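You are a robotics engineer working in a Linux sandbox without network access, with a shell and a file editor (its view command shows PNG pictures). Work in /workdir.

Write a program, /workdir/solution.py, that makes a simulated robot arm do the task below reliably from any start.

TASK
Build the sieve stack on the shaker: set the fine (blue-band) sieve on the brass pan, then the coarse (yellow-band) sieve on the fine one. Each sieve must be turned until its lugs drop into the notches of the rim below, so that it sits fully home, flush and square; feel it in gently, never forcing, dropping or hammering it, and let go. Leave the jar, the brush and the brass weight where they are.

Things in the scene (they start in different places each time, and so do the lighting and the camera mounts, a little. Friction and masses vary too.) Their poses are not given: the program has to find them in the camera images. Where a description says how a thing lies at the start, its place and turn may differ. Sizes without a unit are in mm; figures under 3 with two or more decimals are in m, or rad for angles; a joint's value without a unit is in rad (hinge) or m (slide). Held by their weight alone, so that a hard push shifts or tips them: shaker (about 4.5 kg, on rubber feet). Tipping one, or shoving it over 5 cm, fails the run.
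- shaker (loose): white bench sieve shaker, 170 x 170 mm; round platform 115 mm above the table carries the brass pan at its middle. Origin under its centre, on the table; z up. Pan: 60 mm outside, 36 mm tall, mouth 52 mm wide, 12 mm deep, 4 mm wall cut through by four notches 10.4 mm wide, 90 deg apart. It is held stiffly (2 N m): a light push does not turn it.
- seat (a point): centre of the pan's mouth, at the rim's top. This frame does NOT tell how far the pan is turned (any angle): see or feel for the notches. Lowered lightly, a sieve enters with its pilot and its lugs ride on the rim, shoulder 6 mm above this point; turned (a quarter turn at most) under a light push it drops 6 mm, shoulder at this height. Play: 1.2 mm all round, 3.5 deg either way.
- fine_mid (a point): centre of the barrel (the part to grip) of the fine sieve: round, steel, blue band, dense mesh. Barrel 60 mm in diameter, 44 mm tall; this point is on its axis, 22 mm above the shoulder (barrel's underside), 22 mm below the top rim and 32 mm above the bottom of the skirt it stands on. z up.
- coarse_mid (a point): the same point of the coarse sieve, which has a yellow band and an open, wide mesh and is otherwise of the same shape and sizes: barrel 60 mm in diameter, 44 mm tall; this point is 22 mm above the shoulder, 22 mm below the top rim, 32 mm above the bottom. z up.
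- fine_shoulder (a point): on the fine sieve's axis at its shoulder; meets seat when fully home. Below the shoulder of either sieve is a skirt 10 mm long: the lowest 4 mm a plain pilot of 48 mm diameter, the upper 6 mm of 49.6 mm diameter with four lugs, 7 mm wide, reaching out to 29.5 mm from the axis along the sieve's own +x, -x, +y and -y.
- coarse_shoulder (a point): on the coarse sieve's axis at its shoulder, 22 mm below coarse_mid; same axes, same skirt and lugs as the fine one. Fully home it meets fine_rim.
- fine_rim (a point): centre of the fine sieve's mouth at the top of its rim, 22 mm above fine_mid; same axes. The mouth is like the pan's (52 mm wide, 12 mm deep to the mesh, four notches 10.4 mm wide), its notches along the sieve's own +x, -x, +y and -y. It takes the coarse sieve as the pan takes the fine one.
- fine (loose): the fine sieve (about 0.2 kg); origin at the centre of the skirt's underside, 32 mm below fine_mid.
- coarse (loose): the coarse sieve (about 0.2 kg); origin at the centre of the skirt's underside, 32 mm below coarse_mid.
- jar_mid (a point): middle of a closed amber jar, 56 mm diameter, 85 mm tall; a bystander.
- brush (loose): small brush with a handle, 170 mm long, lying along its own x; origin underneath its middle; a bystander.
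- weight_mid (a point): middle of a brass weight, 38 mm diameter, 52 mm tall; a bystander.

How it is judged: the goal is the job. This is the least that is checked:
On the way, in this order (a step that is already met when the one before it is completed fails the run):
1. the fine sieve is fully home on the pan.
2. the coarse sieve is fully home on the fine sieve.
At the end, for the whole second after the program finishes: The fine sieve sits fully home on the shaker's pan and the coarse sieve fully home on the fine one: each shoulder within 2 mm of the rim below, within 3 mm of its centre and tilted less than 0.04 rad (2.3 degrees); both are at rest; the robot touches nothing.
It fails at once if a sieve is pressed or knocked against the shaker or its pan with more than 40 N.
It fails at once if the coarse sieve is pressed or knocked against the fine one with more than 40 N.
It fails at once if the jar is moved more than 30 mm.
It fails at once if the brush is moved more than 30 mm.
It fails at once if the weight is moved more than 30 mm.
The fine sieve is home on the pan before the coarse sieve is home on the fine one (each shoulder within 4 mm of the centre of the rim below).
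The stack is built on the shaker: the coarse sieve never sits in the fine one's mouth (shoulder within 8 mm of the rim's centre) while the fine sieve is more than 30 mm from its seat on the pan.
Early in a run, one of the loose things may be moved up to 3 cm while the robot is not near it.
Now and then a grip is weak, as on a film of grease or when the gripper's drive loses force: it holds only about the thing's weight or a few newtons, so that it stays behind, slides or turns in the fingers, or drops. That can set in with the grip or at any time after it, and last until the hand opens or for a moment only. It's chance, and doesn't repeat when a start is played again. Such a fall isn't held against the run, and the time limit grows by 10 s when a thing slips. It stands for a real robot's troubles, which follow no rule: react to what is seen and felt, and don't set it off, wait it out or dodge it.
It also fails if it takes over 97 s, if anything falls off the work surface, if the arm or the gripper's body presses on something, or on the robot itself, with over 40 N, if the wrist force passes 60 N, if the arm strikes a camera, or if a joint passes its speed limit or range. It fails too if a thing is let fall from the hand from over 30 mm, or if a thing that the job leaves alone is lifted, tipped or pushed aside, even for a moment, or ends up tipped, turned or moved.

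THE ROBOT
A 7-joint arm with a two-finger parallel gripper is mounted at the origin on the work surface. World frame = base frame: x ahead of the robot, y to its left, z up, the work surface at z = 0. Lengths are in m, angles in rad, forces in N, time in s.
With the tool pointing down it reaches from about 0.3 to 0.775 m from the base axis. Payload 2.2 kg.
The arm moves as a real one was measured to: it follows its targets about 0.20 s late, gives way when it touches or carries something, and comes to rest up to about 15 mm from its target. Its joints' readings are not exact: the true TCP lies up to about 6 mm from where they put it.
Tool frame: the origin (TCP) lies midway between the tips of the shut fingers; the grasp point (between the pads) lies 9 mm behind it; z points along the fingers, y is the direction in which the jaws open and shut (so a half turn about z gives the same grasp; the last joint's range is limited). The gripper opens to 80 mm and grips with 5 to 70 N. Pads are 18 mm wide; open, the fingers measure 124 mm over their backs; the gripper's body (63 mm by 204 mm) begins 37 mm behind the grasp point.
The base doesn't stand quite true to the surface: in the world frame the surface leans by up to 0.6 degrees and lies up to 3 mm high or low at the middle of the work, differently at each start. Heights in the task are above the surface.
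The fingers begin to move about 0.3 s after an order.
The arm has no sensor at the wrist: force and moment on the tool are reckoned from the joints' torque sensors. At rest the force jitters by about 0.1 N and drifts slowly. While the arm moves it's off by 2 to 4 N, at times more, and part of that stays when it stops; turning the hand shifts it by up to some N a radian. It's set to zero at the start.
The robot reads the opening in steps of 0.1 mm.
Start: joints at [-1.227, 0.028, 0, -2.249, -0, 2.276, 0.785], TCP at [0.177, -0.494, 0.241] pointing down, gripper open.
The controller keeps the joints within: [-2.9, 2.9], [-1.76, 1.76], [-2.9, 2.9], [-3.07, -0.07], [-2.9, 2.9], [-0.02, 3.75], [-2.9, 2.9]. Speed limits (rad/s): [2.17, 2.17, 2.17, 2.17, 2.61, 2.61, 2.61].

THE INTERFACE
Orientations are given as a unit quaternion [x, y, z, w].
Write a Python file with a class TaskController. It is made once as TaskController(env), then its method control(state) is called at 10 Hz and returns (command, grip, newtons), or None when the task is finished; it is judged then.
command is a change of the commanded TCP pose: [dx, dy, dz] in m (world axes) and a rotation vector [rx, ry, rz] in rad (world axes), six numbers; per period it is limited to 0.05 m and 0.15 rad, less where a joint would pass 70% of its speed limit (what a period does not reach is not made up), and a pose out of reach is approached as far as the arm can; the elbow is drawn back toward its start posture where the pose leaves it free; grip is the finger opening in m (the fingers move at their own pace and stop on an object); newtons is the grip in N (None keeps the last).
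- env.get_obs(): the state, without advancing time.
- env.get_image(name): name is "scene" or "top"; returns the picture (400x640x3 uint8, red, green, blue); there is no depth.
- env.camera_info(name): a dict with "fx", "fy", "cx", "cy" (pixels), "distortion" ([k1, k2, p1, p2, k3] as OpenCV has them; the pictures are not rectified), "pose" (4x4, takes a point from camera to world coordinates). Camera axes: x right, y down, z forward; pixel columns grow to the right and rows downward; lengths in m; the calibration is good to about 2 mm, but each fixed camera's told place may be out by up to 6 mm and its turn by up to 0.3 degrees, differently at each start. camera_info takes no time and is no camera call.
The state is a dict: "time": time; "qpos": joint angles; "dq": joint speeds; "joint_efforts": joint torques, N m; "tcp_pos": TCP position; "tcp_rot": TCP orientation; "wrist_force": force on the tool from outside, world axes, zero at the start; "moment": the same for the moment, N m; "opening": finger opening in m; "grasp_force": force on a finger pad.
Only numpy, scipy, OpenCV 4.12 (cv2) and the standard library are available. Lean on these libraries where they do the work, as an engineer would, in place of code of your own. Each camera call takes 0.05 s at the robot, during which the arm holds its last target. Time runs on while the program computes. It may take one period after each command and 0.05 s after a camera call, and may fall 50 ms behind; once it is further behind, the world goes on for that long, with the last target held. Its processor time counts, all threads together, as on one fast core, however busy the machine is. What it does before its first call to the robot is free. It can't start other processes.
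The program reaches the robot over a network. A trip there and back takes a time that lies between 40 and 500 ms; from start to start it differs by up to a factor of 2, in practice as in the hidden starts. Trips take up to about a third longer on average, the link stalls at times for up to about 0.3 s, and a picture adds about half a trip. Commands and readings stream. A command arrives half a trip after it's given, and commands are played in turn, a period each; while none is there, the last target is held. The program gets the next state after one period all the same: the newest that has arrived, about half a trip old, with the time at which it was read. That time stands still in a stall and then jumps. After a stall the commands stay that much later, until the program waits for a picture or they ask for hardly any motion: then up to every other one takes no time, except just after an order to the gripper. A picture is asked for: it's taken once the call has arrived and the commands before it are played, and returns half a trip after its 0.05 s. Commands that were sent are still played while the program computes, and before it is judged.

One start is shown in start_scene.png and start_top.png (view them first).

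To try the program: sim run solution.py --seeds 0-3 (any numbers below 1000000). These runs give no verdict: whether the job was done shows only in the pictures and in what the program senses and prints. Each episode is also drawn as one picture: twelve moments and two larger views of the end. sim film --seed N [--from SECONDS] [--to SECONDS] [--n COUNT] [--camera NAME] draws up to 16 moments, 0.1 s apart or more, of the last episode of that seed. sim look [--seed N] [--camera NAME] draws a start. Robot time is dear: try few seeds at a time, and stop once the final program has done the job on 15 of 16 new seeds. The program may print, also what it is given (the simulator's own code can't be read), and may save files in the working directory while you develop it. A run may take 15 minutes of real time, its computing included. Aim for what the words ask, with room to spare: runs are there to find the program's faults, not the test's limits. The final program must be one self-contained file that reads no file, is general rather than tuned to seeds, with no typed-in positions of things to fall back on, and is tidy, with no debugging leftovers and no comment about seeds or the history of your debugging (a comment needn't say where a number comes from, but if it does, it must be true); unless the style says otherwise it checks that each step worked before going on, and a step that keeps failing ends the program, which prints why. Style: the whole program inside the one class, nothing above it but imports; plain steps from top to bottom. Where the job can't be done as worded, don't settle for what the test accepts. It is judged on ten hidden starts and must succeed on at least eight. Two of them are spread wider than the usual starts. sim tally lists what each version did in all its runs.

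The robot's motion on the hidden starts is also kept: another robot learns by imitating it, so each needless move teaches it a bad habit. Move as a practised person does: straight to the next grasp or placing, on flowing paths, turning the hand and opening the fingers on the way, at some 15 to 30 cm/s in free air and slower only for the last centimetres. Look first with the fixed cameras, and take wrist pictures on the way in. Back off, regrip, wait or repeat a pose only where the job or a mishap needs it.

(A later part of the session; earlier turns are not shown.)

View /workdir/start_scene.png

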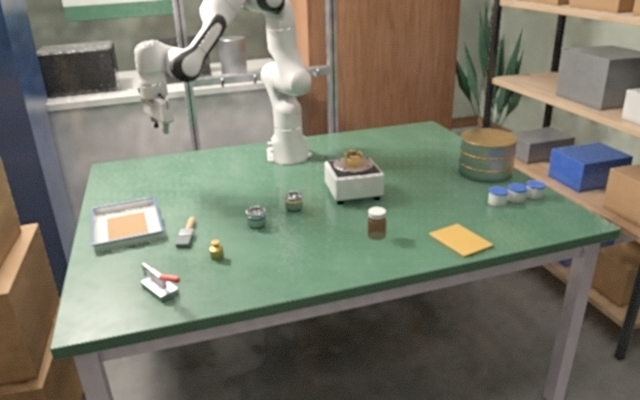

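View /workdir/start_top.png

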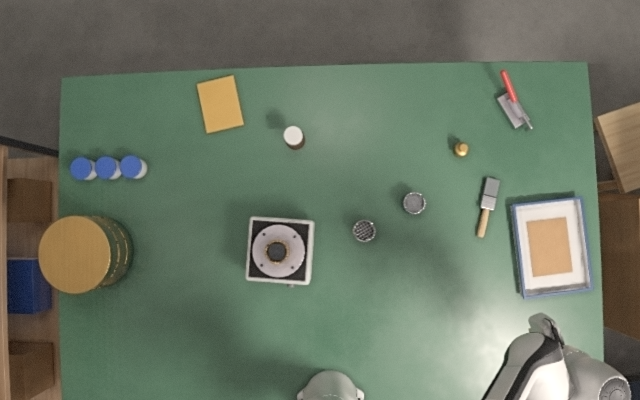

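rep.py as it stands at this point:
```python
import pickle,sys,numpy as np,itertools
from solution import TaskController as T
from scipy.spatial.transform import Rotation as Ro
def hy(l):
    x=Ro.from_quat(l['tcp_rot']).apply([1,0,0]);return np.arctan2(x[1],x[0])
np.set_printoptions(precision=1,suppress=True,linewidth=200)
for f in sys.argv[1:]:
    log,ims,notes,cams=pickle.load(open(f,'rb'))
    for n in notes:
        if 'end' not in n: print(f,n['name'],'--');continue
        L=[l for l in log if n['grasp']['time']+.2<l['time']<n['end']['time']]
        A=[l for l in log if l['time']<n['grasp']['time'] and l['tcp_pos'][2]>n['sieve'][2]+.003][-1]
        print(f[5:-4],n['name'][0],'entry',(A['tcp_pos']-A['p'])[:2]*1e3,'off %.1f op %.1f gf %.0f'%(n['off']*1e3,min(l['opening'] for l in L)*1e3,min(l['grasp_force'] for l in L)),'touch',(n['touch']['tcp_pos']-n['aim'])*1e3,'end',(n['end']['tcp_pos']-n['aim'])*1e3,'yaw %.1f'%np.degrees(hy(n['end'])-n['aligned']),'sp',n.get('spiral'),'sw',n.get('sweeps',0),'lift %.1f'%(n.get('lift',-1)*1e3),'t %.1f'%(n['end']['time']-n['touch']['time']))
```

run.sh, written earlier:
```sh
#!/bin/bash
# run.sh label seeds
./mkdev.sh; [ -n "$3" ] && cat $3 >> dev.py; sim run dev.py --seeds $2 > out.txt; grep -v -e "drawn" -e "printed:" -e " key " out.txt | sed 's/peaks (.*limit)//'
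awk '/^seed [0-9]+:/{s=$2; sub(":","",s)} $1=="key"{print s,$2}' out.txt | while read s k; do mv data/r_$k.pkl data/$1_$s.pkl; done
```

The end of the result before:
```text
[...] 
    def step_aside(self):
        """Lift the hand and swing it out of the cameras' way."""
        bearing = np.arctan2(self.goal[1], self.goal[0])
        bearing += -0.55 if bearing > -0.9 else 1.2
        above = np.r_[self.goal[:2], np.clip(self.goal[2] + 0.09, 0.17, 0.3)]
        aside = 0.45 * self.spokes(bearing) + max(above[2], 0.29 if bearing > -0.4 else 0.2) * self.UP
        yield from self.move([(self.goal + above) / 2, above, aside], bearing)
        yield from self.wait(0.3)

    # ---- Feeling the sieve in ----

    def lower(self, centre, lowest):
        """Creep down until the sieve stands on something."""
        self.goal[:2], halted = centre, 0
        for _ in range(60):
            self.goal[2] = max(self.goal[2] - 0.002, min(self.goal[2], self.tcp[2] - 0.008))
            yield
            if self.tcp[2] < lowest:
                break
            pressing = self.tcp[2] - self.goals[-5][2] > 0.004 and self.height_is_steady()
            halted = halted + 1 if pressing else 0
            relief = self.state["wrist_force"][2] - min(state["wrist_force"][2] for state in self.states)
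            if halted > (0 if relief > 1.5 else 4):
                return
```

```bash
cd /workdir && cat -n solution.py | sed -n 1,420p
```

```bash
cd /workdir && cat -n solution.py | sed -n 420,800p
```

```bash
cd /workdir && python3 pc.py data/i_*.pkl; python3 rep.py data/i_*.pkl; cat run.sh; sim tally | tail -30
```

```text
     1	from collections import deque
     2	from itertools import chain
     3	
     4	import cv2
     5	import numpy as np
     6	from scipy.interpolate import BSpline
     7	from scipy.ndimage import gaussian_filter1d
     8	from scipy.optimize import least_squares
     9	from scipy.spatial.transform import Rotation
    10	
    11	
    12	class TaskController:
    13	    """Stacks the fine and then the coarse sieve on the shaker's pan.
    14	
    15	    The cameras give places to a few millimetres and notches to a few degrees; the rest is
    16	    felt. Every step is a generator that yields once per control period.
    17	    """
    18	
    19	    UP = np.array([0.0, 0.0, 1.0])
    20	    LEVEL = np.array([1.0, 1.0, 0.0])
    21	
    22	    SIEVE_TOP = 0.054        # rim of a sieve above what it stands on
    23	    BARREL = 0.044           # shoulder to rim
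    24	    ON_RIM = 0.010           # height above home with the pilot standing on the rim below
    25	    ON_LUGS = 0.006          # height above home with the pilot in and the lugs riding
    26	    DROPPING = 0.0048        # lower than this above home, the lugs are in the notches
    27	    HOVER = 0.022            # height above home from which a sieve is lowered by feel
    28	    BANDS = {"fine": 0.025, "coarse": 0.066}  # height of each band above the pan when home
    29	    PLATFORM_TOP = 0.115
    30	    PLATFORM_RADIUS = 0.068
    31	    PAN_HEIGHT = 0.036
    32	    TURNS = np.radians(np.arange(0, 90, 5))   # turns of a rim that are tried against a picture
    33	    CAP_HEIGHT = 0.285       # the dark cap on top of the wrist: above the TCP,
    34	    CAP_ASIDE = 0.004        # and to the right of the tool's axis
    35	    CAP_RADIUS = 0.033
    36	
    37	    OPEN = 0.08
    38	    SHUT = 0.04
    39	    GRIP_DEPTH = 0.030       # fingertips below the sieve's rim
    40	    GRIP_FORCE = 28.0
    41	    PUSH = 6.5               # newtons downward while feeling a sieve in
    42	
    43	    class Mishap(Exception):
    44	        """A step went wrong in a way that taking the sieve afresh may mend."""
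    45	
    46	    def __init__(self, env):
    47	        self.env = env
    48	        self.cameras = {name: env.camera_info(name) for name in ("top", "scene")}
    49	        self.shift = {"top": np.zeros(2), "scene": np.zeros(2)}  # pixels; ties "scene" to "top"
    50	        self.arm_to_view = {}  # per region: where the top camera sees the hand, less the arm's reading
    51	        self.places, self.lug_misfits, self.grasp_yaws = {}, {}, {}
    52	
    53	        self.state = env.get_obs()
    54	        self.states = deque([self.state] * 10, maxlen=10)
    55	        self.goal, self.yaw = self.tcp.copy(), self.hand_yaw
    56	        self.goals = deque([self.tcp] * 9, maxlen=9)
    57	        self.sent_pos = self.tcp + 0.001 * self.UP  # the arm hangs a little below its target
    58	        self.sent_rot = Rotation.from_quat(self.state["tcp_rot"])
    59	        self.friction, self.trim = np.zeros(7), np.zeros(6)
    60	        self.jaws, self.holding, self.push = self.OPEN, False, np.zeros(3)
    61	        self.steps = self.build_stack()
    62	
    63	    def control(self, state):
    64	        self.state = state
    65	        self.states.append(state)
    66	        try:
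    67	            if self.holding and state["opening"] < self.SHUT + 0.005:
    68	                self.steps.throw(self.Mishap("it slipped out of the fingers"))
    69	            else:
    70	                next(self.steps)
    71	        except StopIteration:
    72	            return None
    73	        except RuntimeError as why:
    74	            print("Stopped:", why)
    75	            return None
    76	        return self.command(), self.jaws, self.GRIP_FORCE
    77	
    78	    # ---- The job ----
    79	
    80	    def build_stack(self):
    81	        self.survey()
    82	        for name in ("fine", "coarse"):
    83	            on_stack = False
    84	            for attempt in range(4):
    85	                try:
    86	                    if on_stack:
    87	                        yield from self.put_back(name)
    88	                    if name == "fine" and attempt == 0:
    89	                        yield from self.draw_near(name)
    90	                    else:
    91	                        yield from self.look_for(name)
    92	                    yield from self.pick(name)
    93	                    yield from self.carry(name)
    94	                    yield from self.seat(name)
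    95	                    yield from self.release(name)
    96	                    break
    97	                except self.Mishap as why:
    98	                    print(f"Trouble with the {name} sieve: {why}")
    99	                    yield from self.let_go()
   100	                    on_stack = self.apart(self.tcp, self.pan) < 0.04
   101	            else:
   102	                raise RuntimeError(f"the {name} sieve was not seated in four tries")
   103	        yield from self.move([self.goal + 0.08 * self.UP], self.yaw)
   104	        print("Both sieves are home.")
   105	
   106	    def survey(self):
   107	        """Find the pan, the sieves and their notches while the arm is out of the way."""
   108	        top, scene = self.picture("top"), self.picture("scene")
   109	        if not self.sight_pan(top):
   110	            raise RuntimeError("the shaker is not in view")
   111	        self.shift["scene"] = self.pan_shift(scene)
   112	        self.places = self.name_rings(top, scene)
   113	        self.seat_misfit = self.notch_misfit("top", top, self.pan, self.PAN_HEIGHT)
   114	        self.seat_misfit += self.notch_misfit("scene", scene, self.pan, self.PAN_HEIGHT)
   115	        self.first_scene = scene
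   116	        for name in ("fine", "coarse"):
   117	            self.sight_sieve(top, name)
   118	            self.lug_misfits[name] += self.notch_misfit("scene", scene, self.places[name], self.BARREL)
   119	
   120	    def draw_near(self, name):
   121	        """Go to just above the sieve and see whether it is still where it was at the start."""
   122	        above = self.places[name] + 0.04 * self.UP
   123	        yield from self.move([above + 0.05 * self.UP, above], self.grasp_yaws[name])
   124	        yield
   125	        scene, top = self.picture("scene"), self.picture("top")
   126	        self.sight_wrist(top, "table")
   127	        if not (self.follow_sieve(scene, name) and self.arm_to_view):
   128	            yield from self.look_for(name)
   129	
   130	    def look_for(self, name):
   131	        """Find the sieve on the table with the top camera, moving the arm if it is in the way."""
   132	        for retry in range(4):
   133	            if retry:
   134	                yield from self.step_aside()
   135	            top = self.picture("top")
   136	            if self.apart(self.tcp, self.pan) > 0.2:
   137	                self.sight_pan(top)
   138	                self.sight_wrist(top, "table")
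   139	            if self.sight_sieve(top, name) and self.arm_to_view:
   140	                return
   141	        raise RuntimeError(f"the top camera does not show both the wrist and the {name} sieve upright on the table")
   142	
   143	    def pick(self, name):
   144	        """Reach for the sieve and grip it, looking at the pan again while the fingers close."""
   145	        grasp = self.places[name] - self.arm_to_view["table"] - self.GRIP_DEPTH * self.UP
   146	        way = [grasp + 0.09 * self.UP, grasp + 0.04 * self.UP, grasp]
   147	        if self.apart(self.goal, grasp) < 0.06:
   148	            way[0][2] = self.goal[2] - 0.005
   149	        elif self.apart(self.goal, self.pan) < 0.1:
   150	            way = self.way_off_stack(grasp) + way
   151	        yield from self.reach_around(way, self.grasp_yaws[name])
   152	
   153	        self.jaws = self.SHUT
   154	        yield from self.wait(0.2)
   155	        top = self.picture("top")
   156	        self.sight_pan(top)
   157	        self.sight_wrist(top, "table")
   158	        yield from self.take_hold(name)
   159	
   160	    def carry(self, name):
   161	        """Bring the sieve over its seat, turning it on the way."""
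   162	        yaw = self.entry_yaw(name)
   163	        hover = self.home_tcp(name, yaw) + self.HOVER * self.UP
   164	        back = self.goal - hover
   165	        crest = hover + 0.02 * self.UP + back * self.LEVEL * min(0.3 + 0.14 / np.linalg.norm(back[:2]), 1)
   166	        way = [self.goal + 0.04 * self.UP, self.goal + 0.11 * self.UP, crest, hover + 0.035 * self.UP, hover]
   167	        for _ in range(3):
   168	            if (yield from self.lift_along(way, yaw)):
   169	                break
   170	            print(f"The grip on the {name} sieve went weak: taking a fresh hold")
   171	            yield from self.let_go()
   172	            yield from self.take_hold(name)
   173	        else:
   174	            raise self.Mishap("the grip stays weak")
   175	        if name == "fine":
   176	            yield
   177	            self.pan = self.pan + self.level_move(self.pan, self.pan_shift(self.picture("scene")))
   178	            self.sight_wrist(self.picture("top"), "stack")
   179	
   180	    def seat(self, name):
   181	        """Set the sieve down, find the mouth, and turn it until it drops home."""
   182	        home = self.home_tcp(name, self.yaw)
   183	        centre, self.home = home[:2], home[2]
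   184	        yield from self.lower(centre, self.home - 0.007)
   185	        landed = self.tcp[2]
   186	
   187	        # The height tells whether it went straight home. It tells rim from lugs only for the
   188	        # coarse sieve, whose seat has been felt before.
   189	        centred = True
   190	        if landed > self.home + (0.0028 if name == "fine" else self.ON_LUGS + 0.0022):
   191	            centre, centred = yield from self.find_mouth(centre, name)
   192	        elif landed > self.home + self.ON_LUGS - 0.0025:
   193	            self.home = landed - self.ON_LUGS
   194	
   195	        for stop in self.aligned + np.array([-0.22, 0.35, 0.9, 1.45]):
   196	            if self.tcp[2] < self.home + self.DROPPING:
   197	                break
   198	            if not centred:
   199	                centre = yield from self.feel_centre()
   200	            if (yield from self.turn(centre, stop)):
   201	                break
   202	            centred = False
   203	        else:
   204	            raise self.Mishap("its lugs did not drop into the notches")
   205	        possible = landed - np.array([self.ON_LUGS, self.ON_RIM])
   206	        yield from self.sink([self.home, *possible[abs(possible - home[2]) < 0.003]])
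   207	
   208	    def release(self, name):
   209	        """Let go, see that the sieve sits flush, and keep what it taught about the next seat."""
   210	        yaw = self.hand_yaw
   211	        seat = self.tcp + self.off_centre * self.spokes(yaw) - self.over_shoulder * self.UP
   212	        yield from self.let_go()
   213	        if abs(self.band_lift(self.picture("scene"), name)) > 0.004:
   214	            yield from self.move([self.goal + 0.07 * self.UP], self.yaw)  # the hand may hide the band
   215	            yield from self.wait(0.2)
   216	            if abs(self.band_lift(self.picture("scene"), name)) > 0.005:
   217	                raise self.Mishap("it does not sit flush")
   218	        if name == "fine":
   219	            misfit = self.lug_misfits[name]
   220	            turned = yaw + self.lugs_in_hand - self.best_turn(misfit)
   221	            self.seat_misfit += np.interp(self.TURNS - turned, self.TURNS, misfit, period=np.pi / 2)
   222	            self.felt_seat, self.places[name] = seat, self.pan
   223	
   224	    def put_back(self, name):
   225	        """Take a sieve that was left askew on the stack to the table, where it levels itself."""
   226	        grasp = self.seat_place(name) + (self.ON_LUGS + self.BARREL - self.GRIP_DEPTH) * self.UP
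   227	        if self.tcp[2] > grasp[2] + 0.008:
   228	            yield from self.reach_around([np.r_[grasp[:2], self.goal[2]], grasp], self.yaw)
   229	        if (yield from self.grip()):
   230	            spot = self.places[name] - self.arm_to_view["table"] - self.GRIP_DEPTH * self.UP
   231	            way = self.way_off_stack(spot) + [spot + 0.14 * self.UP, spot + 0.07 * self.UP, spot + self.HOVER * self.UP]
   232	            yield from self.move(way, self.grasp_yaws[name], slow=0.025)
   233	            yield from self.lower(spot[:2], spot[2] - 0.016)
   234	        yield from self.let_go()
   235	
   236	    # ---- Parts of the steps ----
   237	
   238	    def way_off_stack(self, place):
   239	        """Guide points that leave the stack upward and clear the shaker toward a place on the table."""
   240	        onward = self.goal + 0.05 * self.UP + 0.6 * (place - self.goal) * self.LEVEL
   241	        return [self.goal + 0.035 * self.UP, self.goal + 0.07 * self.UP, onward]
   242	
   243	    def entry_yaw(self, name):
   244	        """The hand's yaw that leaves the lugs just short of the notches."""
   245	        aligned = self.best_turn(self.seat_misfit) - self.lugs_in_hand
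   246	        self.aligned = aligned + np.pi / 2 * np.round((self.handy_yaw - aligned) / (np.pi / 2))
   247	        return self.aligned + (0.14 if name == "fine" else 0.08)
   248	
   249	    def seat_place(self, name):
   250	        """The centre of the rim that takes this sieve, in the arm's readings."""
   251	        if name == "coarse":
   252	            return self.felt_seat + self.BARREL * self.UP
   253	        return self.pan - self.arm_to_view.get("stack", self.arm_to_view["table"])
   254	
   255	    def home_tcp(self, name, yaw):
   256	        """Where the arm will read its TCP when the held sieve is home."""
   257	        return self.seat_place(name) - self.off_centre * self.spokes(yaw) + self.over_shoulder * self.UP
   258	
   259	    def reach_around(self, way, yaw):
   260	        """Bring the open fingers down beside a sieve, watching that they don't land on anything."""
   261	        arrival = self.wait(1.5, until=lambda: np.linalg.norm((self.tcp - way[-1]) * [1, 1, 0.5]) < 0.0025)
   262	        for _ in chain(self.move(way, yaw, slow=0.05), arrival):
   263	            if self.state["wrist_force"][2] - self.states[0]["wrist_force"][2] > 8:
   264	                raise self.Mishap("a finger came down on something")
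   265	            yield
   266	
   267	    def take_hold(self, name):
   268	        """Grip the sieve by its barrel and work out how it sits in the hand."""
   269	        sieve = self.places[name]
   270	        if not (yield from self.grip()) or self.state["opening"] > 0.062:
   271	            raise self.Mishap("the fingers did not close on its barrel")
   272	        self.lugs_in_hand = self.best_turn(self.lug_misfits[name]) - self.hand_yaw
   273	        self.off_centre = (sieve - self.arm_to_view["table"] - self.tcp) @ self.spokes(self.hand_yaw)
   274	        self.over_shoulder = self.tcp[2] - sieve[2] + self.BARREL
   275	
   276	    def grip(self):
   277	        """Shut the fingers, again if they fail to squeeze; true if they hold a sieve."""
   278	        def shut():
   279	            opening = self.state["opening"]
   280	            stopped = opening < 0.0605 or abs(opening - self.states[-5]["opening"]) < 0.0003
   281	            return opening < 0.056 or (stopped and self.state["grasp_force"] > 10)
   282	
   283	        for retry in range(2):
   284	            if retry:
   285	                yield from self.let_go()
   286	            self.jaws = self.SHUT
   287	            yield from self.wait(2.0, until=shut)
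   288	            self.holding = 0.057 < self.state["opening"] < 0.078
   289	            if not self.holding or self.state["grasp_force"] > 10:
   290	                break
   291	        return self.holding
   292	
   293	    def lift_along(self, way, yaw):
   294	        """Carry the sieve off. If the squeeze fades as it leaves the table, set it back and return false."""
   295	        start, start_yaw = self.goal.copy(), self.yaw
   296	        for _ in self.move(way, yaw, slow=0.025):
   297	            if self.state["grasp_force"] < 0.65 * self.GRIP_FORCE and self.goals[-1][2] < start[2] + 0.055:
   298	                self.goal, self.yaw = start, start_yaw
   299	                yield from self.wait(0.2)
   300	                return False
   301	            yield
   302	        return True
   303	
   304	    def let_go(self):
   305	        self.jaws, self.holding, self.push = self.OPEN, False, np.zeros(3)
   306	        self.goal[2] = max(self.goal[2], self.tcp[2])
   307	        wide = np.clip(self.state["opening"] + 0.004, 0.064, 0.079)
   308	        yield from self.wait(3.0, until=lambda: self.state["opening"] > wide)
   309	        if self.state["opening"] <= wide:
   310	            raise RuntimeError("the fingers do not open")
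   311	
   312	    def step_aside(self):
   313	        """Lift the hand and swing it out of the cameras' way."""
   314	        bearing = np.arctan2(self.goal[1], self.goal[0])
   315	        bearing += -0.55 if bearing > -0.9 else 1.2
   316	        above = np.r_[self.goal[:2], np.clip(self.goal[2] + 0.09, 0.17, 0.3)]
   317	        aside = 0.45 * self.spokes(bearing) + max(above[2], 0.29 if bearing > -0.4 else 0.2) * self.UP
   318	        yield from self.move([(self.goal + above) / 2, above, aside], bearing)
   319	        yield from self.wait(0.3)
   320	
   321	    # ---- Feeling the sieve in ----
   322	
   323	    def lower(self, centre, lowest):
   324	        """Creep down until the sieve stands on something."""
   325	        self.goal[:2], halted = centre, 0
   326	        for _ in range(60):
   327	            self.goal[2] = max(self.goal[2] - 0.002, min(self.goal[2], self.tcp[2] - 0.008))
   328	            yield
   329	            if self.tcp[2] < lowest:
   330	                break
   331	            pressing = self.tcp[2] - self.goals[-5][2] > 0.004 and self.height_is_steady()
   332	            halted = halted + 1 if pressing else 0
   333	            relief = self.state["wrist_force"][2] - min(state["wrist_force"][2] for state in self.states)
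   334	            if halted > (0 if relief > 1.5 else 4):
   335	                return
   336	        raise self.Mishap("the hand sank lower than the sieve can go")
   337	
   338	    def find_mouth(self, aim, name):
   339	        """Slide outward in a spiral until the pilot drops in, or proves to be in already.
   340	
   341	        Returns a place inside the mouth and whether that is near enough to its centre.
   342	        """
   343	        level, angle, trace = self.tcp[2], 0.0, []
   344	        room = 0.003 if name == "fine" else 0.005  # the fine sieve's own play adds to the coarse one's
   345	        for reach in np.arange(0.0025, 0.013, 0.00018):
   346	            angle += 0.45
   347	            yield from self.slide(aim + reach * self.spokes(angle)[:2])
   348	            trace.append(self.tcp[:2])
   349	            if self.tcp[2] < level - 0.002:
   350	                was_on_lugs = level < self.home + self.ON_LUGS + 0.001
   351	                self.home = level - (self.ON_LUGS if was_on_lugs else self.ON_RIM)
   352	                return self.tcp[:2], name == "coarse"
   353	            centre, radius = self.enclose(trace)
   354	            if reach > room + 0.004 and radius < room:
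   355	                self.home = level - self.ON_LUGS
   356	                return centre, True
   357	        for _ in range(8):
   358	            yield from self.slide(aim)
   359	        raise self.Mishap("its pilot did not find the mouth")
   360	
   361	    def feel_centre(self):
   362	        """Run the pilot once round the inside of the mouth and return to the middle."""
   363	        way, trace = self.goal - self.tcp, [self.tcp[:2]]
   364	        for tick in range(17):
   365	            if self.tcp[2] < self.home + self.DROPPING:
   366	                break
   367	            outward = self.spokes(np.arctan2(way[1], way[0]) + 0.5 * tick)[:2]
   368	            yield from self.slide(self.enclose(trace)[0] + 0.007 * outward * (tick < 14))
   369	            trace.append(self.tcp[:2])
   370	        return self.enclose(trace)[0]
   371	
   372	    def turn(self, centre, stop):
   373	        """Turn under a light push; true once the sieve drops or the notches already hold it.
   374	
   375	        It can drop only while centred, so it is eased from side to side on the way: that takes
   376	        it across the centre even of a mouth that shifts in its own play.
   377	        """
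   378	        rate, sense, torque = 0.01, np.sign(stop - self.yaw), self.state["moment"][2]
   379	        side, hold = np.array([-centre[1], centre[0]]) / np.linalg.norm(centre), np.zeros(2)
   380	        for tick in range(int(abs(stop - self.yaw) / rate) + 4):
   381	            if self.tcp[2] < self.home + self.DROPPING:
   382	                return True
   383	            if sense * (torque - self.state["moment"][2]) > 0.6:
   384	                self.home = self.tcp[2]
   385	                return True
   386	            self.yaw += np.clip(stop - self.yaw, -rate, rate)
   387	            miss, sway = centre - self.tcp[:2], side * np.sin(0.5 * tick)
   388	            hold = np.clip(hold + 160 * (miss - 0.8 * side * (miss @ side)), -3, 3)
   389	            yield from self.press(centre + 0.004 * sway, hold + 1.5 * sway)
   390	        return False
   391	
   392	    def sink(self, homes):
   393	        """Stop turning and give way sideways until the sieve rests at one of these heights."""
   394	        self.yaw = self.hand_yaw
   395	        for tick in range(35):
   396	            if tick < 4:
   397	                centre = self.tcp[:2]
   398	            stuck = tick > 11  # then a small circle frees it
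   399	            yield from self.press(centre + stuck * 0.003 * self.spokes(0.5 * tick)[:2], np.zeros(2))
   400	            there = any(-0.003 < self.tcp[2] - home < (0.0022 if stuck else 0.0013) for home in homes)
   401	            if tick > 4 and there and self.height_is_steady():
   402	                return
   403	        raise self.Mishap("it did not sink by the depth of its lugs")
   404	
   405	    def slide(self, place):
   406	        way = place - self.tcp[:2]
   407	        yield from self.press(place, 1.5 * way / max(np.linalg.norm(way), 0.002))
   408	
   409	    def press(self, place, sideways):
   410	        """One period of the light push at this place, with a sideways force in newtons."""
   411	        self.goal = np.r_[place, max(self.tcp[2], self.home - 0.002)]
   412	        self.push = np.r_[sideways, -self.PUSH]
   413	        yield
   414	
   415	    def height_is_steady(self):
   416	        before = self.states[-3]
   417	        return before["tcp_pos"][2] - self.tcp[2] < 0.003 * (self.state["time"] - before["time"])
   418	
   419	    # ---- Moving ----
   420
```

```text
   420	
   421	    def move(self, points, yaw, slow=0.0):
   422	        """Follow one smooth curve guided by the points, creeping over its last `slow` metres."""
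   423	        points = np.array([self.goal, *points])
   424	        degree = min(2, len(points) - 1)
   425	        knots = np.r_[np.zeros(degree), np.linspace(0, 1, len(points) - degree + 1), np.ones(degree)]
   426	        path = BSpline(knots, points, degree)(np.linspace(0, 1, 300))
   427	        gone = np.r_[0, np.cumsum(np.linalg.norm(np.diff(path, axis=0), axis=1))]
   428	        left = gone[-1] - gone
   429	        clear = min(0.04, gone[-1] / 4)  # no turning until the fingers are clear
   430	        share = np.interp(gone, [clear, max(gone[-1] - slow, 2 * clear)], [0, 1])
   431	        yaws = self.yaw + (yaw - self.yaw) * self.ease_in_out(share)
   432	        braking = np.sqrt(0.2 * np.minimum(left, slow) + np.maximum(left - slow, 0))
   433	        speed = np.clip(np.minimum(np.sqrt(1.2 * gone), braking), 0.01, 0.28)
   434	        spans = np.maximum(2 * np.diff(gone) / (speed[1:] + speed[:-1]), abs(np.diff(yaws)) / 1.1)
   435	        times = np.r_[0, np.cumsum(spans)]
   436	        for now in np.linspace(0, times[-1], int(times[-1] * 10) + 2)[1:]:
   437	            self.goal = np.array([np.interp(now, times, axis) for axis in path.T])
   438	            self.yaw = np.interp(now, times, yaws)
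   439	            yield
   440	
   441	    def wait(self, seconds, until=lambda: False):
   442	        for _ in range(round(seconds * 10)):
   443	            if until():
   444	                return
   445	            yield
   446	
   447	    def command(self):
   448	        """The step toward the goal, leading it by what sag, joint friction and the push take up."""
   449	        joints = self.state["qpos"]
   450	        upright = Rotation.from_euler("xz", [np.pi, self.yaw])
   451	        twist = (upright * Rotation.from_quat(self.state["tcp_rot"]).inv()).as_rotvec()
   452	        jacobian = self.jacobian(joints)
   453	        inverse = np.linalg.pinv(jacobian)
   454	        elbow_drift = -0.4 * joints[2] * (np.eye(7) - inverse @ jacobian)[:, 2]
   455	        to_go = inverse @ np.r_[self.goal - self.tcp, twist * [0.3, 0.3, 1]] + elbow_drift
   456	        self.friction = np.clip(0.7 * self.friction + to_go / 0.005, -1, 1)
   457	        force = self.push + (2.8 + 2.0 * self.holding) * self.UP
   458	        torque = self.friction * [0.7, 0.9, 0.7, 0.85, 0.5, 0.6, 0.25] + force @ jacobian[:3]
   459	        stiffness = np.diag([40, 30, 50, 25, 35, 25, 10]) + jacobian.T @ np.diag([400] * 3 + [15] * 3) @ jacobian
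   460	
   461	        # What remains is trimmed out while the hand moves slowly in free air.
   462	        self.goals.append(self.goal.copy())
   463	        if not self.push.any() and np.ptp(self.goals, axis=0).max() < 0.025:
   464	            recent = np.array(self.goals)[:-2]
   465	            miss = np.r_[np.clip(self.tcp, recent.min(0), recent.max(0)) - self.tcp, twist]
   466	            self.trim = np.clip(self.trim + miss * [0.1, 0.1, 0, 0.06, 0.06, 0], -0.005, 0.005)
   467	        elif not self.push.any():
   468	            self.trim *= 0.9
   469	
   470	        lead = jacobian @ np.linalg.solve(stiffness, torque) + self.trim
   471	        target, rotation = self.goal + lead[:3], Rotation.from_rotvec(lead[3:]) * upright
   472	        step = np.r_[target - self.sent_pos, (rotation * self.sent_rot.inv()).as_rotvec()]
   473	        step /= max(1, abs(inverse @ step).max() / 0.13, np.linalg.norm(step[3:]) / 0.14)
   474	        self.sent_pos = self.sent_pos + step[:3]
   475	        self.sent_rot = Rotation.from_rotvec(step[3:]) * self.sent_rot
   476	        return step
   477	
   478	    def jacobian(self, joints):
   479	        frame, origins, axes = np.eye(4), [], []
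   480	        lengths, offsets = (0, 0, 0, 0.0825, -0.0825, 0, 0.088), (0.333, 0, 0.316, 0, 0.384, 0, 0)
   481	        for a, d, sa, angle in zip(lengths, offsets, (0, -1, 1, 1, -1, 1, 1), joints):
   482	            ca, c, s = 1 - abs(sa), np.cos(angle), np.sin(angle)
   483	            frame = frame @ [[c, -s, 0, a], [s * ca, c * ca, -sa, -d * sa], [s * sa, c * sa, ca, d * ca], [0, 0, 0, 1]]
   484	            origins.append(frame[:3, 3])
   485	            axes.append(frame[:3, 2])
   486	        return np.c_[np.cross(axes, self.tcp - origins), axes].T
   487	
   488	    # ---- Seeing: the things ----
   489	
   490	    def sight_pan(self, top):
   491	        """Locate the pan's rim from the round platform that carries it; false if that is hidden."""
   492	        found = self.find_rings(top, [0.52, 0, self.PLATFORM_TOP], (0.34, 0.62), self.PLATFORM_RADIUS, 0.55)
   493	        if found:
   494	            platform = self.fit_circle(top, found[0], self.PLATFORM_RADIUS, self.brightness, 0.006)
   495	            self.pan = platform + self.PAN_HEIGHT * self.UP
   496	        return bool(found)
   497	
   498	    def pan_shift(self, scene):
   499	        """How many pixels from its expected place the scene picture shows the pan."""
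   500	        edge = self.project("scene", self.near_side(self.pan - 0.042 * self.UP, self.PLATFORM_RADIUS, 1.5, 40))
   501	        depths = np.linspace(0.004, 0.028, 8)[:, None, None] * self.UP
   502	        flanks = self.project("scene", self.near_side(self.pan, 0.03, np.pi / 2, 2) - depths)
   503	        shifts = np.mgrid[-11:11:0.25, -9:9:0.25].reshape(2, -1).T
   504	
   505	        def contrast(image, pixels, inward):
   506	            probes = (np.float32((pixels + step).reshape(-1, 2) + shifts[:, None]) for step in (inward, -inward))
   507	            inside, outside = (cv2.remap(image, probe, None, cv2.INTER_LINEAR) for probe in probes)
   508	            return (inside - outside).mean(1)
   509	
   510	        light = np.log(self.brightness(scene) + 10)
   511	        brass = np.log((scene[..., 0] + 10) / (scene[..., 2] + 10))
   512	        score = contrast(light, edge, np.array([0, -1])) + contrast(brass, flanks, np.array([[1.5, 0], [-1.5, 0]]))
   513	        return shifts[score.argmax()]
   514	
   515	    def level_move(self, place, shift):
   516	        """The level move of a place that shifts it so in the scene picture; none for about a pixel."""
   517	        if np.linalg.norm(shift) < 1.1:
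   518	            return np.zeros(3)
   519	        per_metre = (self.project("scene", place + 0.01 * np.eye(3)[:2]) - self.project("scene", place)) / 0.01
   520	        return np.r_[np.linalg.solve(per_metre.T, shift), 0]
   521	
   522	    def sight_wrist(self, top, region):
   523	        """Tie the arm's readings in this region to the top camera, by the cap on the wrist."""
   524	        right = self.spokes(np.arctan2(self.tcp[1], self.tcp[0]) - np.pi / 2)
   525	        along = Rotation.from_quat(self.state["tcp_rot"]).apply(self.UP)
   526	        cap = self.tcp - self.CAP_HEIGHT * along + self.CAP_ASIDE * right
   527	        found = self.find_rings(top, cap, (0.06, 0.06), self.CAP_RADIUS, 0.3)
   528	        if found and self.apart(found[0], cap) < 0.025:
   529	            seen = self.fit_circle(top, found[0], self.CAP_RADIUS, lambda colours: -self.brightness(colours), 0)
   530	            self.arm_to_view[region] = seen - cap
   531	
   532	    def grey_rings(self, top):
   533	        """Round, colourless tops of a sieve's size on the table: the sieves and the jar's lid."""
   534	        rings = self.find_rings(top, [0.52, 0, self.SIEVE_TOP], (0.34, 0.62), 0.031, 0.42)
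   535	        colours = [self.sample("top", top, self.grid(ring, (0.014, 0.014))).mean((0, 1)) for ring in rings]
   536	        return [ring for ring, colour in zip(rings, colours)
   537	                if np.ptp(colour) < 0.15 * colour.max() and self.apart(ring, self.pan) > 0.1]
   538	
   539	    def name_rings(self, top, scene):
   540	        """Tell the rings apart by their sides: blue band, yellow band on steel, amber throughout."""
   541	        def yellow(ring):
   542	            side = cv2.getRectSubPix(scene, (13, 15), tuple(self.project("scene", ring - 0.028 * self.UP)))
   543	            return np.percentile(self.opponent(side)[..., 2], 10)
   544	
   545	        def grid(ring):
   546	            return self.grid_contrast(top, ring).max()
   547	
   548	        rings = sorted(self.grey_rings(top), key=lambda ring: yellow(ring) - grid(ring))
   549	        if len(rings) < 2 or yellow(rings[1]) - grid(rings[1]) > 0.2:
   550	            raise RuntimeError("the two sieves are not both in view")
   551	        fine, coarse = sorted(rings[:2], key=lambda ring: yellow(ring) + grid(ring))
   552	        return {"fine": fine, "coarse": coarse, **dict(enumerate(rings[2:]))}
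   553	
   554	    def sight_sieve(self, top, name):
   555	        """Note the centre of the sieve's rim, its lugs and the yaw to grip it with; false if not seen."""
   556	        others = [place for key, place in self.places.items() if key != name]
   557	        rings = [ring for ring in self.grey_rings(top) if self.apart(ring, self.tcp) > 0.09]
   558	        matches = [ring for ring in rings if all(self.apart(ring, other) > 0.045 for other in others)]
   559	        if not matches:
   560	            return False
   561	        ring = min(matches, key=lambda match: self.apart(match, self.places[name]))
   562	        sieve = self.fit_circle(top, ring, 0.031, self.greyness, 0.006 if name == "fine" else 0.012)
   563	        misfit = self.notch_misfit("top", top, sieve, self.BARREL)
   564	        if name == "coarse":
   565	            misfit -= 8 * self.grid_contrast(top, sieve)
   566	        if self.apart(sieve, self.places[name]) < 0.003:
   567	            misfit += self.lug_misfits.get(name, 0)
   568	        tall = [(self.pan, 0.12)] + [(other, 0.03) for other in rings + others if other is not ring]
   569	        self.places[name], self.lug_misfits[name] = sieve, misfit
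   570	        self.grasp_yaws[name] = self.grasp_yaw(top, sieve, tall)
   571	        return True
   572	
   573	    def follow_sieve(self, scene, name):
   574	        """Match the sieve against the first scene picture and allow for a move; false if in doubt."""
   575	        middle = self.places[name] - 0.02 * self.UP
   576	        pixel = tuple(self.project("scene", middle).round())
   577	
   578	        def detail(image, size):
   579	            patch = cv2.resize(cv2.getRectSubPix(image, size, pixel), None, fx=4, fy=4, interpolation=cv2.INTER_CUBIC)
   580	            patch = self.opponent(patch) * np.float32([0.5, 1, 1.5])
   581	            return patch - cv2.GaussianBlur(patch, (0, 0), 12)
   582	
   583	        before, now = detail(self.first_scene, (61, 49)), detail(scene, (61, 49))
   584	        match = cv2.matchTemplate(now, before[44:-44, 68:-68], cv2.TM_CCOEFF_NORMED)
   585	        _, likeness, _, corner = cv2.minMaxLoc(match)
   586	        self.places[name] = self.places[name] + self.level_move(middle, (np.array(corner) - [68, 44]) / 4)
   587	        return likeness > 0.55
   588	
   589	    def grasp_yaw(self, top, sieve, tall):
   590	        """The yaw that keeps the fingers off every neighbour and the hand's body off the tall ones."""
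   591	        points = self.grid(sieve, (0.11, 0.11))
   592	        grey = cv2.GaussianBlur(self.greyness(self.sample("top", top, points)), (0, 0), 1)
   593	        edges = (points - sieve)[np.hypot(*np.gradient(grey)) > 0.025][:, :2]
   594	        edges = edges[np.linalg.norm(edges, axis=1) > 0.047]
   595	
   596	        def gap(offsets, yaw, half):
   597	            local = offsets @ [[np.cos(yaw), -np.sin(yaw)], [np.sin(yaw), np.cos(yaw)]]
   598	            return np.linalg.norm(np.maximum(abs(local) - half, 0), axis=-1).min(initial=1.0)
   599	
   600	        def cost(yaw):
   601	            fingers = gap(edges, yaw, (0.012, 0.062))
   602	            body = min(gap((place - sieve)[None, :2], yaw, (0.032, 0.102)) - radius for place, radius in tall)
   603	            return max(0.04 - fingers, 0) + max(0.04 - body, 0) + 0.004 * abs(yaw + 0.4)
   604	
   605	        return min(np.arctan2(sieve[1], sieve[0]) + np.linspace(-1.6, 1.6, 65), key=cost)
   606	
   607	    def band_lift(self, scene, name):
   608	        """How far the sieve's coloured band stands above the height it has when home."""
   609	        lifts = np.arange(-0.025, 0.04, 0.0005)
   610	        front = self.near_side(self.pan, 0.03, 0.9, 19) + (self.BANDS[name] + lifts)[:, None, None] * self.UP
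   611	        yellow = np.median(self.opponent(self.sample("scene", scene, front))[..., 2], axis=1)
   612	        band = gaussian_filter1d(yellow, 6, order=2) * (1 if name == "fine" else -1)
   613	        return lifts[np.argmax(band * (lifts > -0.008) * (lifts < 0.02))]
   614	
   615	    def grid_contrast(self, top, sieve):
   616	        """For each turn, how clearly the coarse mesh shows: wires 8 mm apart, in line with the lugs."""
   617	        points = self.grid(sieve - 0.012 * self.UP, (0.024, 0.024), 0.001)
   618	        light = self.brightness(self.sample("top", top, points))
   619	        window = np.clip((0.023 - self.apart(points, sieve)) / 0.008, 0, 1)
   620	        ripple = (light / np.average(light, weights=window) - 1) * window
   621	        phases = points @ self.spokes(np.r_[self.TURNS, self.TURNS + np.pi / 2]).T * 2 * np.pi / 0.008
   622	        return abs(np.tensordot(ripple, np.exp(1j * phases))).reshape(2, -1).mean(0) / window.sum()
   623	
   624	    def best_turn(self, misfit):
   625	        return np.angle(np.exp((misfit.min() - misfit) / 0.02 + 4j * self.TURNS).sum()) / 4
   626	
   627	    def notch_misfit(self, camera, image, rim, height):
   628	        """For each turn, how badly a drawn notched cup with freely shaded faces matches the picture."""
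   629	        size = 37
   630	        middle = self.project(camera, rim - 0.015 * self.UP)
   631	        corner = middle - size // 2
   632	        row, column = np.mgrid[:size, :size]
   633	        patch = cv2.remap(image, np.float32(np.dstack([column, row]) + corner), None, cv2.INTER_LANCZOS4)
   634	        u, v = self.project(camera, rim) - corner
   635	        around = np.arctan2(row - v, column - u)
   636	        shading = np.dstack([np.ones_like(around)] + [wave(k * around) for k in (1, 2, 3) for wave in (np.cos, np.sin)])
   637	        blur = 0.55 if camera == "top" else 0.8
   638	        cups = [self.draw_cup(camera, rim, height, turn, corner, size) for turn in self.TURNS]
   639	        cups = [cv2.GaussianBlur(cup, (0, 0), blur) for cup in cups]
   640	        covered = np.uint8(np.mean(cups, 0)[..., 0] < 0.5)
   641	        near = cv2.dilate(covered, cv2.getStructuringElement(cv2.MORPH_ELLIPSE, (7, 7))) > 0
   642	        seen = self.opponent(patch)[near]
   643	        seen -= seen.mean(0)
   644	        misfit = []
   645	        for cup in cups:
   646	            model = np.dstack([cup[..., [k]] * shading[..., :n] for k, n in enumerate((7, 3, 3, 3, 3, 3, 3, 5))])[near]
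   647	            colours = np.linalg.solve(model.T @ model + 0.3 * np.eye(model.shape[1]), model.T @ seen)
   648	            misfit.append(np.log(np.sum((seen - model @ colours) ** 2)))
   649	        return np.array(misfit)
   650	
   651	    def draw_cup(self, camera, rim, height, turn, corner, size):
   652	        """Each pixel's share of: background, side, band, collar, notch floor, inner wall, floor, rim."""
   653	        canvas = np.zeros((4 * size, 4 * size), np.uint8)
   654	        full = np.linspace(0, 2 * np.pi, 40)
   655	        arcs = turn + np.arange(4)[:, None] * np.pi / 2 + np.linspace(0.2, np.pi / 2 - 0.2, 9)
   656	
   657	        def outline(radius, depth, angles):
   658	            pixels = self.project(camera, rim - depth * self.UP + radius * self.spokes(angles))
   659	            return np.int32(np.round(((pixels - corner) * 4 + 1.5) * 16))
   660	
   661	        drums = ((0.03, height, 0.021), (0.03, 0.021, 0.013), (0.03, 0.013, 0.008),
   662	                 (0.03, 0.008, 0.008), (0.026, 0.008, 0.008), (0.025, 0.011, 0.011))
   663	        for face, (radius, low, high) in enumerate(drums, 1):
   664	            hull = cv2.convexHull(np.r_[outline(radius, low, full), outline(radius, high, full)])
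   665	            cv2.fillConvexPoly(canvas, hull, face, shift=4)
   666	        for depth in np.linspace(0.008, 0, 5):
   667	            for inner, outer, face in ((0.026, 0.028, 5), (0.028, 0.03, 3)) if depth else ((0.0263, 0.0297, 7),):
   668	                for wall in np.hstack([outline(inner, depth, arcs), outline(outer, depth, arcs[:, ::-1])]):
   669	                    cv2.fillPoly(canvas, [wall], face, shift=4)
   670	        faces = (np.float32(canvas == face) for face in range(8))
   671	        return np.dstack([cv2.resize(face, (size, size), interpolation=cv2.INTER_AREA) for face in faces])
   672	
   673	    # ---- Seeing: circles and pixels ----
   674	
   675	    def find_rings(self, top, centre, half, radius, least):
   676	        """Centres of level circles of this radius in the top picture, clearest first."""
   677	        points = self.grid(centre, half)
   678	        colours = self.opponent(self.sample("top", top, points))
   679	        gx, gy = cv2.Sobel(colours, -1, 1, 0, scale=1 / 8), cv2.Sobel(colours, -1, 0, 1, scale=1 / 8)
   680	        xx, yy, xy = (np.einsum("ijk,ijk->ij", a, b) for a, b in ((gx, gx), (gy, gy), (gx, gy)))
   681	        reach = int(radius / 0.002) + 4
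   682	        y, x = np.mgrid[-reach:reach + 1, -reach:reach + 1]
   683	        ring = np.exp(-0.5 * (np.hypot(x, y) - radius / 0.002) ** 2)
   684	        ring = ring / ring.sum() * np.exp(2j * np.arctan2(y, x))
   685	        energy = xx + yy + 0.06 ** 2
   686	        score = cv2.filter2D((xx - yy) / energy, -1, ring.real) + cv2.filter2D(2 * xy / energy, -1, ring.imag)
   687	        peaks = (score == cv2.dilate(score, np.ones((25, 25)))) & (score > least)
   688	        return list(points[peaks][np.argsort(-score[peaks])])
   689	
   690	    def fit_circle(self, top, centre, radius, feature, side):
   691	        """Refine the centre of a disc, `side` thick, at whose outline `feature` falls off."""
   692	        spokes = self.spokes(np.radians(np.arange(0, 360, 5)))
   693	        for span in (0.007, 0.004):
   694	            toward = self.cameras["top"]["pose"][:3, 3] - centre
   695	            outline = radius + side * np.maximum(0, spokes @ toward / toward[2])
   696	            steps = np.linspace(-span, span, 33)
   697	            rays = centre + spokes[:, None] * (outline[:, None] + steps)[..., None]
   698	            fall = -np.gradient(feature(self.sample("top", top, rays)), axis=1)
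   699	            weight = np.maximum(fall - 0.6 * fall.max(1, keepdims=True), 0) + 1e-9
   700	            edge_mm = 1000 * weight @ steps / weight.sum(1)
   701	            fit = least_squares(lambda x: spokes[:, :2] @ x[:2] + x[2] - edge_mm, np.zeros(3), loss="cauchy", f_scale=0.6)
   702	            centre = centre + fit.x * self.LEVEL / 1000
   703	        return centre
   704	
   705	    def picture(self, camera):
   706	        image = self.env.get_image(camera).astype(np.float32)
   707	        self.state = self.env.get_obs()
   708	        return image
   709	
   710	    def project(self, camera, points):
   711	        info = self.cameras[camera]
   712	        local = (points - info["pose"][:3, 3]) @ info["pose"][:3, :3]
   713	        x, y = local[..., 0] / local[..., 2], local[..., 1] / local[..., 2]
   714	        k1, k2, p1, p2, k3 = info["distortion"]
   715	        r2 = x * x + y * y
   716	        bend = 1 + r2 * (k1 + r2 * (k2 + r2 * k3)) + 2 * (p1 * y + p2 * x)
   717	        u, v = (x * bend + p2 * r2) * info["fx"] + info["cx"], (y * bend + p1 * r2) * info["fy"] + info["cy"]
   718	        return np.stack([u, v], -1) + self.shift[camera]
   719	
   720	    def sample(self, camera, image, points):
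   721	        pixels = np.float32(self.project(camera, points))
   722	        return cv2.remap(image, pixels, None, cv2.INTER_CUBIC, borderMode=cv2.BORDER_REPLICATE)
   723	
   724	    def near_side(self, centre, radius, half_angle, count):
   725	        """Points on the arc of a level circle that faces the scene camera."""
   726	        toward = self.cameras["scene"]["pose"][:3, 3] - centre
   727	        return centre + radius * self.spokes(np.arctan2(toward[1], toward[0]) + np.linspace(-half_angle, half_angle, count))
   728	
   729	    # ---- Small helpers ----
   730	
   731	    @property
   732	    def tcp(self):
   733	        return self.state["tcp_pos"]
   734	
   735	    @property
   736	    def hand_yaw(self):
   737	        x, y, _ = Rotation.from_quat(self.state["tcp_rot"]).apply([1, 0, 0])
   738	        return np.arctan2(y, x)
   739	
   740	    @property
   741	    def handy_yaw(self):
   742	        """A yaw at the stack that leaves the last joint room and the band in view."""
   743	        return np.arctan2(self.pan[1], self.pan[0]) - 0.7
   744	
   745	    @staticmethod
   746	    def ease_in_out(share):
   747	        return share * share * (3 - 2 * share)
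   748	
   749	    @staticmethod
   750	    def apart(a, b):
   751	        return np.linalg.norm((a - b)[..., :2], axis=-1)
   752	
   753	    @staticmethod
   754	    def enclose(points):
   755	        centre, radius = cv2.minEnclosingCircle(np.float32(points) * 1000)
   756	        return np.array(centre) / 1000, radius / 1000
   757	
   758	    @staticmethod
   759	    def grid(centre, half, step=0.002):
   760	        x, y = np.mgrid[-half[0]:half[0] + step / 2:step, -half[1]:half[1] + step / 2:step]
   761	        return np.dstack([x, y, 0 * x]) + centre
   762	
   763	    @staticmethod
   764	    def spokes(angles):
   765	        return np.stack([np.cos(angles), np.sin(angles), 0 * angles], -1)
   766	
   767	    @staticmethod
   768	    def brightness(colours):
   769	        return colours.mean(-1)
   770	
   771	    @staticmethod
   772	    def greyness(colours):
   773	        """Near zero on steel, negative on the green table."""
   774	        return colours @ np.float32([0.5, -1, 0.5]) / (colours.mean(-1) + 10)
   775	
   776	    @staticmethod
   777	    def opponent(colours):
   778	        """Log brightness, red against green, yellow against blue."""
   779	        return cv2.transform(np.log(np.maximum(colours, 0) + 20), np.array([[0.33, 0.33, 0.33], [2, -2, 0], [1, 1, -2]]))
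```

```text
i_17 f entry [-3.6 -1.1] off -0.1 op 59.5 gf 0 touch [ 0.5 -0.1  8.8] end [-1.2  1.5  3.1] yaw -2.5 sp -26 sw 1 lift 0.5 t 5.7
i_17 c entry [-2.9 -0.3] off 0.2 op 59.5 gf 0 touch [-0.2  0.1 14.2] end [ 3.3 -3.   4.4] yaw 2.8 sp 19 sw 1 lift 1.0 t 3.2
i_20 f entry [-2.1 -0.3] off -0.2 op 59.3 gf 0 touch [ 1.1 -1.7  6.8] end [1.3 3.4 2.2] yaw 7.6 sp 6 sw 0 lift -1.0 t 1.9
i_20 c entry [-3.   0.4] off -0.9 op 59.5 gf 0 touch [ 1.2 -1.4  1. ] end [ 1.6 -1.1  0.5] yaw 4.3 sp None sw 0 lift 4.5 t 0.7
#!/bin/bash
# run.sh label seeds
./mkdev.sh; [ -n "$3" ] && cat $3 >> dev.py; sim run dev.py --seeds $2 > out.txt; grep -v -e "drawn" -e "printed:" -e " key " out.txt | sed 's/peaks (.*limit)//'
awk '/^seed [0-9]+:/{s=$2; sub(":","",s)} $1=="key"{print s,$2}' out.txt | while read s k; do mv data/r_$k.pkl data/$1_$s.pkl; done
version 1, grab.py: 12 runs, on seeds 0-11; peak wrist force 0 N, highest fall 0 mm, largest shift of a thing to be left alone 0 mm
version 2, exp1.py: 2 runs, on seeds 0-1; peak wrist force 20 N, highest fall 0 mm, largest shift of a thing to be left alone 0 mm
version 3, dev.py: 4 runs, on seeds 0-3; peak wrist force 14 N, highest fall 0 mm, largest shift of a thing to be left alone 0 mm
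version 4, dev.py: 4 runs, on seeds 0-3; peak wrist force 12 N, highest fall 2 mm, largest shift of a thing to be left alone 0 mm
version 5, dev.py: 4 runs, on seeds 0-3; peak wrist force 41 N, highest fall 0 mm, largest shift of a thing to be left alone 101 mm
version 6, dev.py: 4 runs, on seeds 0,2-4; peak wrist force 9 N, highest fall 0 mm, largest shift of a thing to be left alone 0 mm
version 7, dev.py: 8 runs, on seeds 2,5-11; peak wrist force 10 N, highest fall 0 mm, largest shift of a thing to be left alone 0 mm
version 8, dev.py: 8 runs, on seeds 2,7-8,12-16; peak wrist force 12 N, highest fall 0 mm, largest shift of a thing to be left alone 0 mm
version 9, dev.py: 4 runs, on seeds 0,4,8,15; peak wrist force 13 N, highest fall 1 mm, largest shift of a thing to be left alone 0 mm
version 10, dev.py: 4 runs, on seeds 0,8,15-16; peak wrist force 9 N, highest fall 2 mm, largest shift of a thing to be left alone 0 mm
version 11, dev.py: 4 runs, on seeds 17-20; peak wrist force 8 N, highest fall 177 mm, largest shift of a thing to be left alone 0 mm
version 12, dev.py: 2 runs, on seeds 17,20; peak wrist force 7 N, highest fall 3 mm, largest shift of a thing to be left alone 0 mm
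The program as it stands hasn't run.
```

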